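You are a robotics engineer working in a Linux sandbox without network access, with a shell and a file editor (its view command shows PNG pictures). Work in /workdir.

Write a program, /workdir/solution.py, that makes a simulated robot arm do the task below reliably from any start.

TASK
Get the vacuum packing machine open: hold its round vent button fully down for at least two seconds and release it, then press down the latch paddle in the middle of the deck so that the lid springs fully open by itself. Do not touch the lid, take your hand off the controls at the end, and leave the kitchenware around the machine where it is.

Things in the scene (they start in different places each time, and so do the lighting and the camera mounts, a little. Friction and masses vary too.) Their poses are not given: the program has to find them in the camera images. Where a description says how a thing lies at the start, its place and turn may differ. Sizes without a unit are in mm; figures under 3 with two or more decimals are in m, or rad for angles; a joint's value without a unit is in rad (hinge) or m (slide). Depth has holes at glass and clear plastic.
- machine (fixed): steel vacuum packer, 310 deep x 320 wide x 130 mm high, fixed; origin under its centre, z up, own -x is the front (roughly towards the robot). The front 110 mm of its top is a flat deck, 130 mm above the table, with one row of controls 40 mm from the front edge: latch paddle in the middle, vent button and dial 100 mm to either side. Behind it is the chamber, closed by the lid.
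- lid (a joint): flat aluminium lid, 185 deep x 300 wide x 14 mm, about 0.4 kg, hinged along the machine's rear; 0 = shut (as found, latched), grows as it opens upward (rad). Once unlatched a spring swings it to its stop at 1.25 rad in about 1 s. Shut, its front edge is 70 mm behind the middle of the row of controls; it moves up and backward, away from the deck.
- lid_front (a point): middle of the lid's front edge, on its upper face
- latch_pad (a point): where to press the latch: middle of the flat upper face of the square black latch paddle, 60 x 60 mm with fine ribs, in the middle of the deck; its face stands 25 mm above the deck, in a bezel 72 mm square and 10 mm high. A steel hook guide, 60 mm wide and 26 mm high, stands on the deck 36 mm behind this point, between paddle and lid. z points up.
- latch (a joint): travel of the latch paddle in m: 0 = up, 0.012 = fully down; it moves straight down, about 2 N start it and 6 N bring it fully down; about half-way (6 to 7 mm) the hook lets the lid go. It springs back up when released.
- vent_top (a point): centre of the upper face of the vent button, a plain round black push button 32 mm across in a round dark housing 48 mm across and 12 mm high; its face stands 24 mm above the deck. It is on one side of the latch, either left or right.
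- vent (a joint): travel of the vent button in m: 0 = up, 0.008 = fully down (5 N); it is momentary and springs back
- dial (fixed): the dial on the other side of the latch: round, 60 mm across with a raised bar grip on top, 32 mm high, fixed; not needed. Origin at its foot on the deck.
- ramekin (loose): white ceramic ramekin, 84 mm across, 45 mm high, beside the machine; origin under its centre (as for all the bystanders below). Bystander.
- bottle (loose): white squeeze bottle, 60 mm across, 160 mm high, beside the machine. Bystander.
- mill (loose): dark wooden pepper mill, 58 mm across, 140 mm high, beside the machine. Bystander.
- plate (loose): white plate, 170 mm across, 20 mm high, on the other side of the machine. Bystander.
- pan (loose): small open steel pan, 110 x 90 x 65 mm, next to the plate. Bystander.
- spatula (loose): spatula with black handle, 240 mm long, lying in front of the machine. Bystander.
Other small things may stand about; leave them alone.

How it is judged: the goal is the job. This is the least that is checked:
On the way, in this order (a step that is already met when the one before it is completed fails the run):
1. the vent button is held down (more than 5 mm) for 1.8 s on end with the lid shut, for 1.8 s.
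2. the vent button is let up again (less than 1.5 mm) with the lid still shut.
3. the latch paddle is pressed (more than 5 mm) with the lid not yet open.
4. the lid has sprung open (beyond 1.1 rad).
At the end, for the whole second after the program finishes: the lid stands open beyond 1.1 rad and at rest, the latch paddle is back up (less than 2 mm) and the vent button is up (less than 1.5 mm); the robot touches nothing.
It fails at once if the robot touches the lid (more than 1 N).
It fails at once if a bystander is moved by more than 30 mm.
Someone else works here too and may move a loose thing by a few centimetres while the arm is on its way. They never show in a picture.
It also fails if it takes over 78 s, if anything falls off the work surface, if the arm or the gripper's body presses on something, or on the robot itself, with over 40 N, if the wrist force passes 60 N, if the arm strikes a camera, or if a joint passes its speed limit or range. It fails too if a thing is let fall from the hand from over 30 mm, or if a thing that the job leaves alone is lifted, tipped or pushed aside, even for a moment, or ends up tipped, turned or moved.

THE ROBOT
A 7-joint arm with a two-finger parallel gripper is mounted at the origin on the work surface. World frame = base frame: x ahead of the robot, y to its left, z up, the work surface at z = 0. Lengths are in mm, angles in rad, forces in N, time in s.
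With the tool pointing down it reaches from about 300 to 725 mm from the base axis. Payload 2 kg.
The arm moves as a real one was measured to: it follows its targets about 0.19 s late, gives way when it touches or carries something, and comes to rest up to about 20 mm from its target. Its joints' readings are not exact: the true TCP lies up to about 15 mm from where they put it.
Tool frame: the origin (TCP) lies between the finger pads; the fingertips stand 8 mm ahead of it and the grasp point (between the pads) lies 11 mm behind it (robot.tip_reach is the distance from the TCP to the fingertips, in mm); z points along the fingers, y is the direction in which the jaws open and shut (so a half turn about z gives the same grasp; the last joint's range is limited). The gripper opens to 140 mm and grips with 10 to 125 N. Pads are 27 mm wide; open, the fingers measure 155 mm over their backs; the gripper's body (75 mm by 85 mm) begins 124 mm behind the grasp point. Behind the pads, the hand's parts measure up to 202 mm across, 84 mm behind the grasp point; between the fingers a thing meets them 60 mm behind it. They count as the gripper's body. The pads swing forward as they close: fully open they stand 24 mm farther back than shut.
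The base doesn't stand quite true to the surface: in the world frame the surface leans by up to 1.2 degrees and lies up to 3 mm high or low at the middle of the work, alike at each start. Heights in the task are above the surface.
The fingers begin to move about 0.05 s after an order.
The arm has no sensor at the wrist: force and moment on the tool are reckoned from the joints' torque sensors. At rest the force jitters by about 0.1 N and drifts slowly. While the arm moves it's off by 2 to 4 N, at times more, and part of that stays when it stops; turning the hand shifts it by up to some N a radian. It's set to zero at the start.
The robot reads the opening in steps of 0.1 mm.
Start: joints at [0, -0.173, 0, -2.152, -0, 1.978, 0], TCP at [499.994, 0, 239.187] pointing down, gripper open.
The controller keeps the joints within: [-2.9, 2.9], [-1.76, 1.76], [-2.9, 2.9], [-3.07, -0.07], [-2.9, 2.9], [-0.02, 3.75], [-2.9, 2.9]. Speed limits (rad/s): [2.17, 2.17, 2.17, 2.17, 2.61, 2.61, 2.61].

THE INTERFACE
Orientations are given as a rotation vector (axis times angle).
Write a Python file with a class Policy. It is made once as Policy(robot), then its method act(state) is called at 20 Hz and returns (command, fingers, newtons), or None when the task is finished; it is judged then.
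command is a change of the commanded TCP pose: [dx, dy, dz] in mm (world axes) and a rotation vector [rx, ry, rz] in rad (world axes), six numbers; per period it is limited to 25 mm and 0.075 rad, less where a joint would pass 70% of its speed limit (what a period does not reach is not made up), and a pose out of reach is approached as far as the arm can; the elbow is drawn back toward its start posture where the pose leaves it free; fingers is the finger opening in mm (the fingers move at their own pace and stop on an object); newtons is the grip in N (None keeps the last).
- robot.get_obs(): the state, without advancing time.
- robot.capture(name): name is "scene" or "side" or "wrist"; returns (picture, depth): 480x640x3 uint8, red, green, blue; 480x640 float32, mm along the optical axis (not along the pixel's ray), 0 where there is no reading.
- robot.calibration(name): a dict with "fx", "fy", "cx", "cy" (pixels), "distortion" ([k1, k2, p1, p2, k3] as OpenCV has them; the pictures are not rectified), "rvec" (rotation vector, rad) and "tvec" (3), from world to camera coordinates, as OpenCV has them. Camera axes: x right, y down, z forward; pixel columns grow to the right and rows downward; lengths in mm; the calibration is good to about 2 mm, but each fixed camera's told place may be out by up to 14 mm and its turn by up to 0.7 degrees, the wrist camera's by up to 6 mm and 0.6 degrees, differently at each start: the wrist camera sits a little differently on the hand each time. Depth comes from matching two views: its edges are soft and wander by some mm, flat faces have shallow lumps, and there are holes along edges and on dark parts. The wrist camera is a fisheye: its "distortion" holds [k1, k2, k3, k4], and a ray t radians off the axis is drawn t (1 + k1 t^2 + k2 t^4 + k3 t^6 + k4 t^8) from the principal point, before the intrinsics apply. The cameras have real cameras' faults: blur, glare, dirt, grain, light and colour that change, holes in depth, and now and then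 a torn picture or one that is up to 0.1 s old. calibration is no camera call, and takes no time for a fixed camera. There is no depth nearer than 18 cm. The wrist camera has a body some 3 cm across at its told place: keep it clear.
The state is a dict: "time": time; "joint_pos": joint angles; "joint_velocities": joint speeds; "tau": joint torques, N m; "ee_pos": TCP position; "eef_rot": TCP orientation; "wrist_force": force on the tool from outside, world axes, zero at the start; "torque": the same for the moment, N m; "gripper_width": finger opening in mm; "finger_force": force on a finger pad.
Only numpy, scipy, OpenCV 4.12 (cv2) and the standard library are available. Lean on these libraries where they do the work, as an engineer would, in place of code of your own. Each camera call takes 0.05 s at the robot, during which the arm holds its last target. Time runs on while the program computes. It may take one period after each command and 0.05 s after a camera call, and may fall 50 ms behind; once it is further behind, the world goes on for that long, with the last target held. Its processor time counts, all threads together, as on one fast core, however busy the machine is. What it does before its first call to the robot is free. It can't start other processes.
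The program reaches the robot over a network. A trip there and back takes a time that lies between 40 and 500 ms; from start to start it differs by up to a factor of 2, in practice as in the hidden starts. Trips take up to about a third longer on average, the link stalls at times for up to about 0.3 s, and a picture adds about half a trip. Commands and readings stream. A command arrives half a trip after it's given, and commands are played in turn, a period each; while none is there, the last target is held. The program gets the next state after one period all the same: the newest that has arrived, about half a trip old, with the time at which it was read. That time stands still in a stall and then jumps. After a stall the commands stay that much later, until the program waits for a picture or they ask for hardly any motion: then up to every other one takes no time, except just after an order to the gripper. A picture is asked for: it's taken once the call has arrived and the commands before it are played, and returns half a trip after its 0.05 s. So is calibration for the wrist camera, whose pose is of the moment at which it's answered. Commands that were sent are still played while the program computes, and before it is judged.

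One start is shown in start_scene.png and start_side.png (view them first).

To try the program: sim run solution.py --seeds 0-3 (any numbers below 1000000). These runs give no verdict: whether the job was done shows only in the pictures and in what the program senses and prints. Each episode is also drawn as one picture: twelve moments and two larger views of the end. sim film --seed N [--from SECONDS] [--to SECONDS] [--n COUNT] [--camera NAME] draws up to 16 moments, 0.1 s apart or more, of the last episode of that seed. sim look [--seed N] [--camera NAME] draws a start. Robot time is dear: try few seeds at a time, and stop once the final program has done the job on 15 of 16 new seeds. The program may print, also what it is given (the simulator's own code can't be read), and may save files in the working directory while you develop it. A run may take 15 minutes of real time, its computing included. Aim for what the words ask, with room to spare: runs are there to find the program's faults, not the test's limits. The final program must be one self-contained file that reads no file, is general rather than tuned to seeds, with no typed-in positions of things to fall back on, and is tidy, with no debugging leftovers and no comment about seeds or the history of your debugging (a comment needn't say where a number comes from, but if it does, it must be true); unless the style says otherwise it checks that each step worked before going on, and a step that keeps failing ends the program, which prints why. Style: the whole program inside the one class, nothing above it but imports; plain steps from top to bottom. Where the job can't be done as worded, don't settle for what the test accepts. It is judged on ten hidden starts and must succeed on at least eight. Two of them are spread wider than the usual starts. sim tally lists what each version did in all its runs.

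View /workdir/start_scene.png

View /workdir/start_side.png

```bash
cd /workdir; ls -la; sim --help; sim run --help; sim look --help; sim film --help; nproc; python3 -c "import matplotlib; print(matplotlib.__version__)"
```

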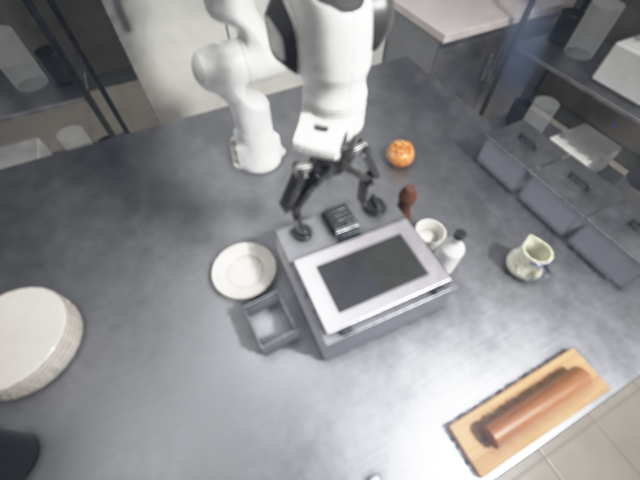

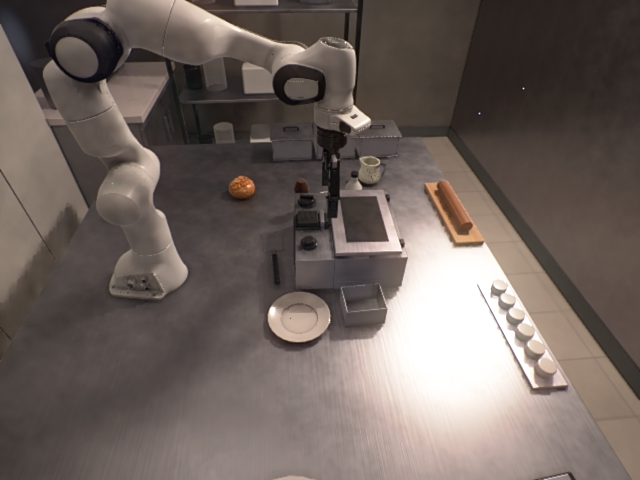

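```text
total 608
drwxr-xr-x  3 agent agent   4096 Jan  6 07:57 .
drwxr-xr-x 23 root  root    4096 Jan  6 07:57 ..
drwxr-xr-x  2 agent agent   4096 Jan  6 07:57 pics
-rw-r--r--  1 agent agent 296822 Jan  1  1970 start_scene.png
-rw-r--r--  1 agent agent 309310 Jan  1  1970 start_side.png
usage: sim [-h] {run,look,film,tally} ...

positional arguments:
  {run,look,film,tally}

options:
  -h, --help            show this help message and exit
usage: sim run [-h] [--seeds SEEDS] [--film] program

positional arguments:
  program

options:
  -h, --help     show this help message and exit
  --seeds SEEDS
  --film
usage: sim look [-h] [--seed SEED] [--camera CAMERA]

options:
  -h, --help       show this help message and exit
  --seed SEED
  --camera CAMERA
usage: sim film [-h] [--seed SEED] [--from START] [--to STOP] [--n N]
                [--camera CAMERA]

options:
  -h, --help       show this help message and exit
  --seed SEED
  --from START
  --to STOP
  --n N
  --camera CAMERA
4
Traceback (most recent call last):
  File "<string>", line 1, in <module>
    import matplotlib; print(matplotlib.__version__)
    ^^^^^^^^^^^^^^^^^
ModuleNotFoundError: No module named 'matplotlib'
```

```bash
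cd /workdir; sim look --seed 0 --camera wrist; sim look --seed 1; sim look --seed 2; ls -la pics; python3 -c "import cv2, scipy, numpy; print(cv2.__version__, scipy.__version__, numpy.__version__)"
```

```text
picture: /workdir/pics/look_1.png
picture: /workdir/pics/look_2.png
picture: /workdir/pics/look_3.png
total 972
drwxr-xr-x 2 agent agent   4096 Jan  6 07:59 .
drwxr-xr-x 3 agent agent   4096 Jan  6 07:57 ..
-rw-r--r-- 1 agent agent 409629 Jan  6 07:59 look_1.png
-rw-r--r-- 1 agent agent 299586 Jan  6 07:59 look_2.png
-rw-r--r-- 1 agent agent 269122 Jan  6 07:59 look_3.png
4.12.0 1.16.1 2.3.5
```

View /workdir/pics/look_1.png

View /workdir/pics/look_2.png

View /workdir/pics/look_3.png

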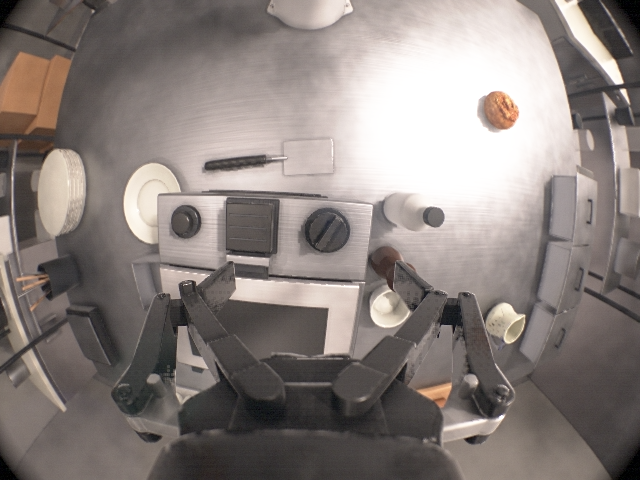

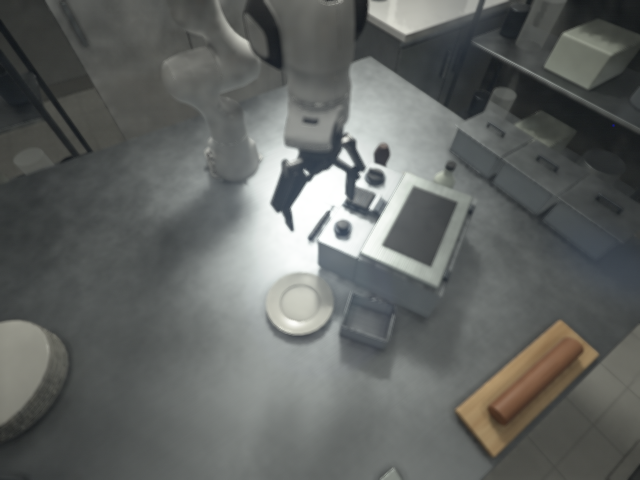

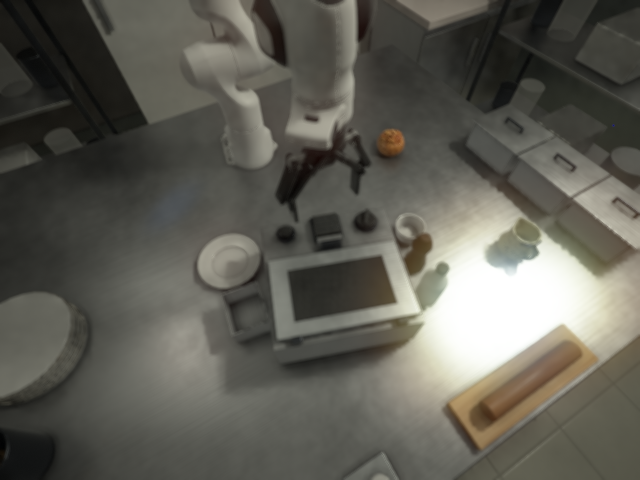

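```bash
mkdir -p /workdir/data; cd /workdir; cat > probe1.py <<'E'
import numpy as np, pickle, time, os
from scipy.spatial.transform import Rotation as R
class Policy:
    def __init__(s, robot):
        s.r=robot; s.g=s.run(); s.log=[]; s.shots=[]; s.f=140
    def act(s, st):
        s.st=st; s.log.append(st)
        c=next(s.g,None)
        return None if c is None else (c,s.f,40)
    def shot(s,n):
        t=s.r.get_obs()['time']
        im,d=s.r.capture(n); c=s.r.calibration(n); o=s.r.get_obs()
        s.shots.append((n,im,d,c,o)); print(n,t,o['time'],o['ee_pos'])
    def mv(s,d,n):
        u=np.linspace(0,1,n+1); u=np.diff(3*u*u-2*u**3)
        for k in u: yield np.array(d,float)*k
        for i in range(20): yield np.zeros(6)
    def run(s):
        print(s.st, s.r.tip_reach)
        s.shot('scene'); s.shot('side'); s.shot('wrist')
        s.f=0
        yield from s.mv([0,0,90,0,0,0],25)
        s.shot('wrist')
        yield from s.mv([0,0,-70,0,0,0],20)
        s.shot('wrist')
        for n,_,_,c,_ in s.shots[:3]: print(n,c)
        k=len(os.listdir('/workdir/data'))
        pickle.dump((s.shots,s.log),open('/workdir/data/a_%d.pkl'%(time.time_ns()//1000000),'wb'))
E
sim run probe1.py --seeds 0-3; ls data pics
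```

```text
seed 0: ran (8.88 s)
  peaks (forces smoothed over 0.04 s; joint_speed as a share of its limit): {'wrist_N': 0.72, 'joint_speed': 0.11}
  printed:
    {'time': 0.0, 'joint_pos': array([-1.33892260e-05, -1.69799123e-01,  2.58601297e-05, -2.15117833e+00,
           -1.64040338e-07,  1.97836086e+00,  2.54641378e-05]), 'joint_velocities': array([-0.0009899 , -0.00035939, -0.00068072,  0.00032831,  0.00056766,
            0.00144803,  0.00036128]), 'tau': array([ -0.26512842, -25.9048294 ,  -0.41332832,  24.20237301,
             0.64489416,   2.66434146,   0.03473103]), 'ee_pos': array([4.99893682e+02, 5.58557511e-03, 2.37638733e+02]), 'eef_rot': array([ 3.14158450e+00, -2.09017187e-05, -4.74119944e-03]), 'wrist_force': array([0., 0., 0.]), 'torque': array([-0.00414314, -0.00267994, -0.00623195]), 'finger_force': 0.0, 'gripper_width': 139.984} 8.0
    scene 0.0 0.35 [4.99899397e+02 7.77233758e-03 2.37636355e+02]
    side 0.35 0.825 [4.99907587e+02 1.18735264e-02 2.37640267e+02]
    wrist 0.825 1.6083 [4.99915794e+02 1.15158761e-02 2.37644452e+02]
    wrist 3.8583 4.65 [ 5.05342827e+02 -2.34382645e-03  3.21675793e+02]
    wrist 6.6583 7.4417 [4.98443988e+02 8.75152553e-03 2.57691441e+02]
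    scene {'fx': 332.17777777777775, 'fy': 332.17777777777775, 'cx': 319.5, 'cy': 239.5, 'distortion': array([ 0.001 , -0.0002,  0.    ,  0.    ,  0.    ]), 'rvec': array([ 2.25482953,  1.28892127, -0.38734016]), 'tvec': array([-252.49254968, -266.25683051, 1162.61315509])}
    side {'fx': 391.81, 'fy': 391.29, 'cx': 319.48, 'cy': 238.18, 'distortion': array([-0.05131,  0.06301, -0.00028,  0.00131, -0.0217 ]), 'rvec': array([ 2.26972391, -0.13970546,  0.04611142]), 'tvec': array([-476.5361575 ,  126.42300244, 1165.50160174])}
    wrist {'fx': 247.03200000000004, 'fy': 247.12800000000004, 'cx': 319.044, 'cy': 241.42800000000003, 'distortion': array([-0.02242,  0.00425, -0.00316,  0.00027]), 'rvec': array([-2.11337537, -2.1154474 , -0.2152862 ]), 'tvec': array([  -4.81888018, -514.46520951,  357.26967036])}
seed 1: ran (9.49 s)
  peaks (forces smoothed over 0.04 s; joint_speed as a share of its limit): {'wrist_N': 0.74, 'joint_speed': 0.11}
  printed:
    {'time': 0.0, 'joint_pos': array([ 2.94039826e-06, -1.69784158e-01,  3.08701770e-06, -2.15119458e+00,
            4.44887784e-06,  1.97840405e+00, -6.81255712e-06]), 'joint_velocities': array([-8.51030337e-04, -6.72315860e-06,  1.13104986e-03,  1.14982818e-03,
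            6.86863542e-04,  7.27216604e-04,  6.33340464e-04]), 'tau': array([ -0.25837079, -25.85454624,  -0.38915537,  24.26222951,
             0.68968577,   2.68365373,   0.03394373]), 'ee_pos': array([4.99900236e+02, 4.18637138e-03, 2.37627337e+02]), 'eef_rot': array([-3.14158554e+00, -1.73180904e-05,  4.72239380e-03]), 'wrist_force': array([0., 0., 0.]), 'torque': array([ 0.00614975, -0.01407034,  0.00416285]), 'finger_force': 0.0, 'gripper_width': 139.984} 8.0
    scene 0.0 0.4 [ 4.99906340e+02 -1.16321904e-02  2.37635071e+02]
    side 0.4 0.9667 [ 4.99901666e+02 -8.28429222e-03  2.37634527e+02]
    wrist 0.9667 1.875 [ 4.99897860e+02 -1.70044667e-02  2.37625634e+02]
    wrist 4.1333 5.075 [ 5.05344137e+02 -8.85373413e-03  3.21678837e+02]
    wrist 7.0833 8.025 [4.98407383e+02 9.27499744e-03 2.57785083e+02]
    scene {'fx': 332.17777777777775, 'fy': 332.17777777777775, 'cx': 319.5, 'cy': 239.5, 'distortion': array([ 0.001 , -0.0002,  0.    ,  0.    ,  0.    ]), 'rvec': array([ 2.24754933,  1.22067672, -0.38522317]), 'tvec': array([-281.71548341, -254.96115589, 1134.62031854])}
    side {'fx': 391.81, 'fy': 391.29, 'cx': 319.48, 'cy': 238.18, 'distortion': array([-0.05131,  0.06301, -0.00028,  0.00131, -0.0217 ]), 'rvec': array([ 2.28277072, -0.18316327,  0.03038671]), 'tvec': array([-473.80495572,  144.87983607, 1165.99188398])}
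    wrist {'fx': 247.03200000000004, 'fy': 247.12800000000004, 'cx': 319.044, 'cy': 241.42800000000003, 'distortion': array([-0.02242,  0.00425, -0.00316,  0.00027]), 'rvec': array([-2.11337492, -2.11544749, -0.21528627]), 'tvec': array([  -4.81850886, -514.46653052,  357.27452348])}
seed 2: ran (8.85 s)
  peaks (forces smoothed over 0.04 s; joint_speed as a share of its limit): {'wrist_N': 0.73, 'joint_speed': 0.11}
  printed:
    {'time': 0.0, 'joint_pos': array([ 2.49200433e-05, -1.69783599e-01,  1.35895713e-05, -2.15117985e+00,
           -1.33173616e-05,  1.97841715e+00,  4.07016026e-06]), 'joint_velocities': array([ 0.0005517 ,  0.00037217,  0.00067484, -0.000364  ,  0.00056964,
            0.00024267,  0.0003398 ]), 'tau': array([-2.66035546e-01, -2.59007005e+01, -4.64307546e-01,  2.42018245e+01,
            6.58669773e-01,  2.66775411e+00, -1.96581741e-02]), 'ee_pos': array([4.99910876e+02, 1.52073405e-02, 2.37635150e+02]), 'eef_rot': array([ 3.14157459e+00,  6.21060978e-05, -4.67953610e-03]), 'wrist_force': array([0., 0., 0.]), 'torque': array([ 0.00154879,  0.00808015, -0.00440075]), 'finger_force': 0.0, 'gripper_width': 139.984} 8.0
    scene 0.0 0.3333 [4.99908438e+02 1.40219664e-02 2.37639619e+02]
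    side 0.3333 0.8083 [ 4.99898633e+02 -7.73570749e-03  2.37624797e+02]
    wrist 0.8083 1.5917 [4.99903777e+02 5.32230042e-03 2.37634717e+02]
    wrist 3.8417 4.625 [ 5.05358291e+02 -4.85787186e-03  3.21687931e+02]
    wrist 6.625 7.4083 [ 4.98446420e+02 -1.64463313e-02  2.57695917e+02]
    scene {'fx': 332.17777777777775, 'fy': 332.17777777777775, 'cx': 319.5, 'cy': 239.5, 'distortion': array([ 0.001 , -0.0002,  0.    ,  0.    ,  0.    ]), 'rvec': array([ 2.24789217,  1.31581778, -0.40758033]), 'tvec': array([-242.14114712, -290.66746868, 1153.55011888])}
    side {'fx': 391.81, 'fy': 391.29, 'cx': 319.48, 'cy': 238.18, 'distortion': array([-0.05131,  0.06301, -0.00028,  0.00131, -0.0217 ]), 'rvec': array([ 2.3046309 , -0.1539118 ,  0.06912907]), 'tvec': array([-498.18950318,  129.27581191, 1168.35863894])}
    wrist {'fx': 247.03200000000004, 'fy': 247.12800000000004, 'cx': 319.044, 'cy': 241.42800000000003, 'distortion': array([-0.02242,  0.00425, -0.00316,  0.00027]), 'rvec': array([-2.11337512, -2.11544755, -0.21528617]), 'tvec': array([  -4.81206198, -514.47260952,  357.2759229 ])}
seed 3: ran (8.67 s)
  peaks (forces smoothed over 0.04 s; joint_speed as a share of its limit): {'wrist_N': 0.74, 'joint_speed': 0.11}
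  printed:
    {'time': 0.0, 'joint_pos': array([ 9.08225707e-06, -1.69786537e-01, -2.72036019e-06, -2.15118171e+00,
            2.64268196e-05,  1.97839545e+00,  9.21935541e-06]), 'joint_velocities': array([ 5.60066377e-05,  5.59584994e-04, -8.16553602e-05, -1.42894472e-04,
            1.09561392e-04, -5.71404372e-04,  2.15958376e-04]), 'tau': array([ -0.21498502, -25.87922783,  -0.43805525,  24.1559033 ,
             0.6573625 ,   2.69693973,   0.04443804]), 'ee_pos': array([4.99902928e+02, 1.06404040e-02, 2.37633855e+02]), 'eef_rot': array([-3.14156444e+00,  2.09382118e-05,  4.71191531e-03]), 'wrist_force': array([0., 0., 0.]), 'torque': array([-0.00409292, -0.0056899 , -0.00870085]), 'finger_force': 0.0, 'gripper_width': 139.984} 8.0
    scene 0.0 0.3167 [4.99913855e+02 1.87175890e-03 2.37639319e+02]
    side 0.3167 0.7833 [ 4.99901027e+02 -3.12708022e-03  2.37639670e+02]
    wrist 0.7833 1.5167 [4.99902610e+02 1.25180055e-02 2.37633052e+02]
    wrist 3.7667 4.4917 [5.05354820e+02 1.58974960e-02 3.21673484e+02]
    wrist 6.4917 7.2333 [ 4.98451005e+02 -1.59553824e-02  2.57688944e+02]
    scene {'fx': 332.17777777777775, 'fy': 332.17777777777775, 'cx': 319.5, 'cy': 239.5, 'distortion': array([ 0.001 , -0.0002,  0.    ,  0.    ,  0.    ]), 'rvec': array([ 2.25636148,  1.29602739, -0.40150077]), 'tvec': array([-246.30928992, -292.35673347, 1157.49623342])}
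    side {'fx': 391.81, 'fy': 391.29, 'cx': 319.48, 'cy': 238.18, 'distortion': array([-0.05131,  0.06301, -0.00028,  0.00131, -0.0217 ]), 'rvec': array([ 2.28756386, -0.15216201,  0.06486483]), 'tvec': array([-472.93166536,  128.86238256, 1140.56573596])}
    wrist {'fx': 247.03200000000004, 'fy': 247.12800000000004, 'cx': 319.044, 'cy': 241.42800000000003, 'distortion': array([-0.02242,  0.00425, -0.00316,  0.00027]), 'rvec': array([-2.1133751 , -2.1154473 , -0.21528661]), 'tvec': array([  -4.81654369, -514.46809461,  357.27250946])}
seed 0 drawn, picture: /workdir/pics/film_4_0.png
seed 1 drawn, picture: /workdir/pics/film_4_1.png
seed 2 drawn, picture: /workdir/pics/film_4_2.png
seed 3 drawn, picture: /workdir/pics/film_4_3.png
4 run
data:
a_1799222408716.pkl
a_1799222408927.pkl
a_1799222409127.pkl
a_1799222409771.pkl

pics:
film_4_0.png
film_4_1.png
film_4_2.png
film_4_3.png
look_1.png
look_2.png
look_3.png
```

```bash
cd /workdir; cat > v.py <<'E'
import pickle,glob,cv2,numpy as np
from scipy.spatial.transform import Rotation as R
np.set_printoptions(precision=2,suppress=True,linewidth=150)
def cloud(d,c):
    v,u=np.mgrid[:480,:640]
    K=np.array([[c['fx'],0,c['cx']],[0,c['fy'],c['cy']],[0,0,1]])
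    p=np.stack([u,v],-1).reshape(-1,1,2).astype(float)
    n=(cv2.fisheye.undistortPoints(p,K,np.array(c['distortion'])) if len(c['distortion'])==4 else cv2.undistortPoints(p,K,c['distortion'])).reshape(480,640,2)
    P=np.dstack([n,np.ones((480,640))])*d[...,None]
    return (P-c['tvec'])@R.from_rotvec(c['rvec']).as_matrix()
if __name__=='__main__':
  rows=[]
  for f in sorted(glob.glob('data/a_*')):
    sh,log=pickle.load(open(f,'rb'))
    row=[]
    for n,im,d,c,o in sh[2:]:
        P=cloud(d,c)
        z=cv2.applyColorMap(np.clip((P[...,2]-110)/60*255,0,255).astype(np.uint8),cv2.COLORMAP_TURBO); z[d==0]=0
        row.append(np.vstack([im[...,::-1],z]))
        Rc=R.from_rotvec(c['rvec']).as_matrix(); Rt=R.from_rotvec(o['eef_rot']).as_matrix()
        print(Rt.T@(-Rc.T@c['tvec']-o['ee_pos']), (Rt.T@Rc.T).ravel(),o['gripper_width'],o['wrist_force'])
    cv2.imwrite(f'pics/v{len(rows)}.png',np.hstack(row)); rows.append(1)
  for s in log[::3]: print(round(s['time'],2),s['ee_pos'],s['wrist_force'],s['gripper_width'],s['eef_rot'])
E
python3 v.py
```

View /workdir/pics/v0.png

View /workdir/pics/v1.png

```text
[ -68.74   -5.35 -215.85] [-0.    0.98  0.2  -1.   -0.    0.    0.   -0.2   0.98] 139.984 [ 0.04 -0.05  0.08]
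[ -68.73   -5.35 -215.86] [-0.    0.98  0.2  -1.   -0.    0.    0.   -0.2   0.98] 0.0 [ 0.17  0.24 -1.61]
[ -68.74   -5.34 -215.87] [-0.    0.98  0.2  -1.   -0.    0.    0.   -0.2   0.98] 0.0 [-0.14  0.9  -0.31]
[ -68.73   -5.35 -215.87] [-0.    0.98  0.2  -1.   -0.    0.    0.   -0.2   0.98] 139.984 [ 0.02 -0.1   0.07]
[ -68.73   -5.35 -215.86] [-0.    0.98  0.2  -1.   -0.    0.    0.   -0.2   0.98] 0.0 [ 1.31 -1.4  -0.6 ]
[ -68.73   -5.36 -215.87] [-0.    0.98  0.2  -1.   -0.    0.    0.   -0.2   0.98] 0.0 [ 0.01 -0.25  1.71]
[ -68.73   -5.37 -215.87] [-0.    0.98  0.2  -1.   -0.    0.    0.   -0.2   0.98] 139.984 [-0.    0.02  0.03]
[ -68.73   -5.36 -215.86] [-0.    0.98  0.2  -1.   -0.    0.    0.   -0.2   0.98] 0.0 [ 0.59  1.99 -1.76]
[ -68.74   -5.35 -215.86] [-0.    0.98  0.2  -1.   -0.    0.    0.   -0.2   0.98] 0.0 [0.43 1.46 0.82]
[ -68.73   -5.34 -215.87] [-0.    0.98  0.2  -1.   -0.    0.    0.   -0.2   0.98] 139.984 [-0.05 -0.03 -0.02]
[ -68.73   -5.34 -215.86] [-0.    0.98  0.2  -1.   -0.    0.    0.   -0.2   0.98] 0.0 [ 0.26 -1.49 -2.48]
[ -68.74   -5.37 -215.87] [-0.    0.98  0.2  -1.   -0.    0.    0.   -0.2   0.98] 0.0 [ 0.97 -0.46 -0.42]
0.0 [499.9    0.01 237.63] [0. 0. 0.] 139.984 [-3.14  0.    0.  ]
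1.66 [499.9   -0.   237.64] [-0.08  0.01  0.02] 139.984 [-3.14 -0.    0.  ]
1.82 [499.92  -0.01 237.65] [-0.07 -0.04 -0.02] 139.984 [ 3.14 -0.   -0.  ]
1.96 [499.9    0.   237.61] [ 0.06 -0.09 -0.39] 111.384 [-3.14  0.    0.  ]
2.12 [500.05   0.   237.81] [-0.23 -0.29 -0.74] 71.864 [-3.14 -0.    0.  ]
2.27 [502.88   0.01 242.01] [-0.95  0.14 -1.75] 34.31999999999999 [3.14 0.   0.01]
2.41 [504.74  -0.   252.06] [-0.51 -0.76 -2.46] 0.9359999999999999 [-3.14  0.   -0.01]
2.57 [505.39   0.01 268.6 ] [-0.57 -0.84 -2.44] 0.0 [3.14 0.   0.01]
2.72 [505.35  -0.02 285.87] [-0.96 -0.69 -3.14] 0.0 [-3.14  0.   -0.01]
2.86 [505.25  -0.   300.67] [-0.11 -1.2  -1.85] 0.0 [3.14 0.   0.02]
3.02 [505.44  -0.   313.38] [ 0.37 -1.3  -2.73] 0.0 [ 3.14 -0.    0.02]
3.17 [505.72  -0.01 320.2 ] [ 0.37 -1.44 -2.17] 0.0 [ 3.14 -0.    0.02]
3.32 [505.68   0.   321.74] [ 0.32 -1.52 -2.56] 0.0 [ 3.14 -0.    0.02]
3.47 [505.41   0.   321.69] [ 0.29 -1.51 -2.61] 0.0 [-3.14  0.   -0.02]
3.62 [505.37  -0.01 321.67] [ 0.36 -1.51 -2.56] 0.0 [ 3.14 -0.    0.02]
3.77 [505.35  -0.02 321.67] [ 0.37 -1.52 -2.57] 0.0 [ 3.14 -0.    0.02]
4.64 [505.36  -0.   321.67] [ 0.22 -1.5  -2.53] 0.0 [3.14 0.   0.02]
4.79 [505.35   0.01 321.67] [ 0.23 -1.45 -2.51] 0.0 [-3.14 -0.   -0.02]
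4.94 [505.35  -0.   321.68] [ 0.25 -1.46 -2.54] 0.0 [-3.14 -0.   -0.02]
5.09 [505.16  -0.01 321.4 ] [ 0.53 -1.51 -1.7 ] 0.0 [ 3.14 -0.    0.02]
5.24 [501.4   -0.   315.58] [ 0.58 -0.32 -0.46] 0.0 [-3.14  0.    0.  ]
5.39 [499.37   0.01 302.47] [ 0.11 -0.82 -0.1 ] 0.0 [ 3.14  0.   -0.01]
5.54 [499.26  -0.   285.84] [ 0.62 -0.65 -0.87] 0.0 [ 3.14  0.   -0.02]
5.69 [499.04   0.   270.71] [ 0.97 -0.7  -0.61] 0.0 [ 3.14  0.   -0.02]
5.83 [498.49   0.02 261.12] [ 1.53 -0.85 -0.51] 0.0 [-3.14 -0.    0.03]
5.99 [498.    -0.01 257.64] [ 1.05 -0.68 -0.72] 0.0 [-3.14  0.    0.03]
6.14 [498.33   0.   257.67] [ 1.01 -0.4  -0.54] 0.0 [ 3.14 -0.   -0.03]
6.29 [498.41  -0.01 257.67] [ 1.03 -0.42 -0.47] 0.0 [-3.14 -0.    0.03]
6.44 [498.44  -0.01 257.7 ] [ 1.01 -0.41 -0.48] 0.0 [ 3.14 -0.   -0.03]
```

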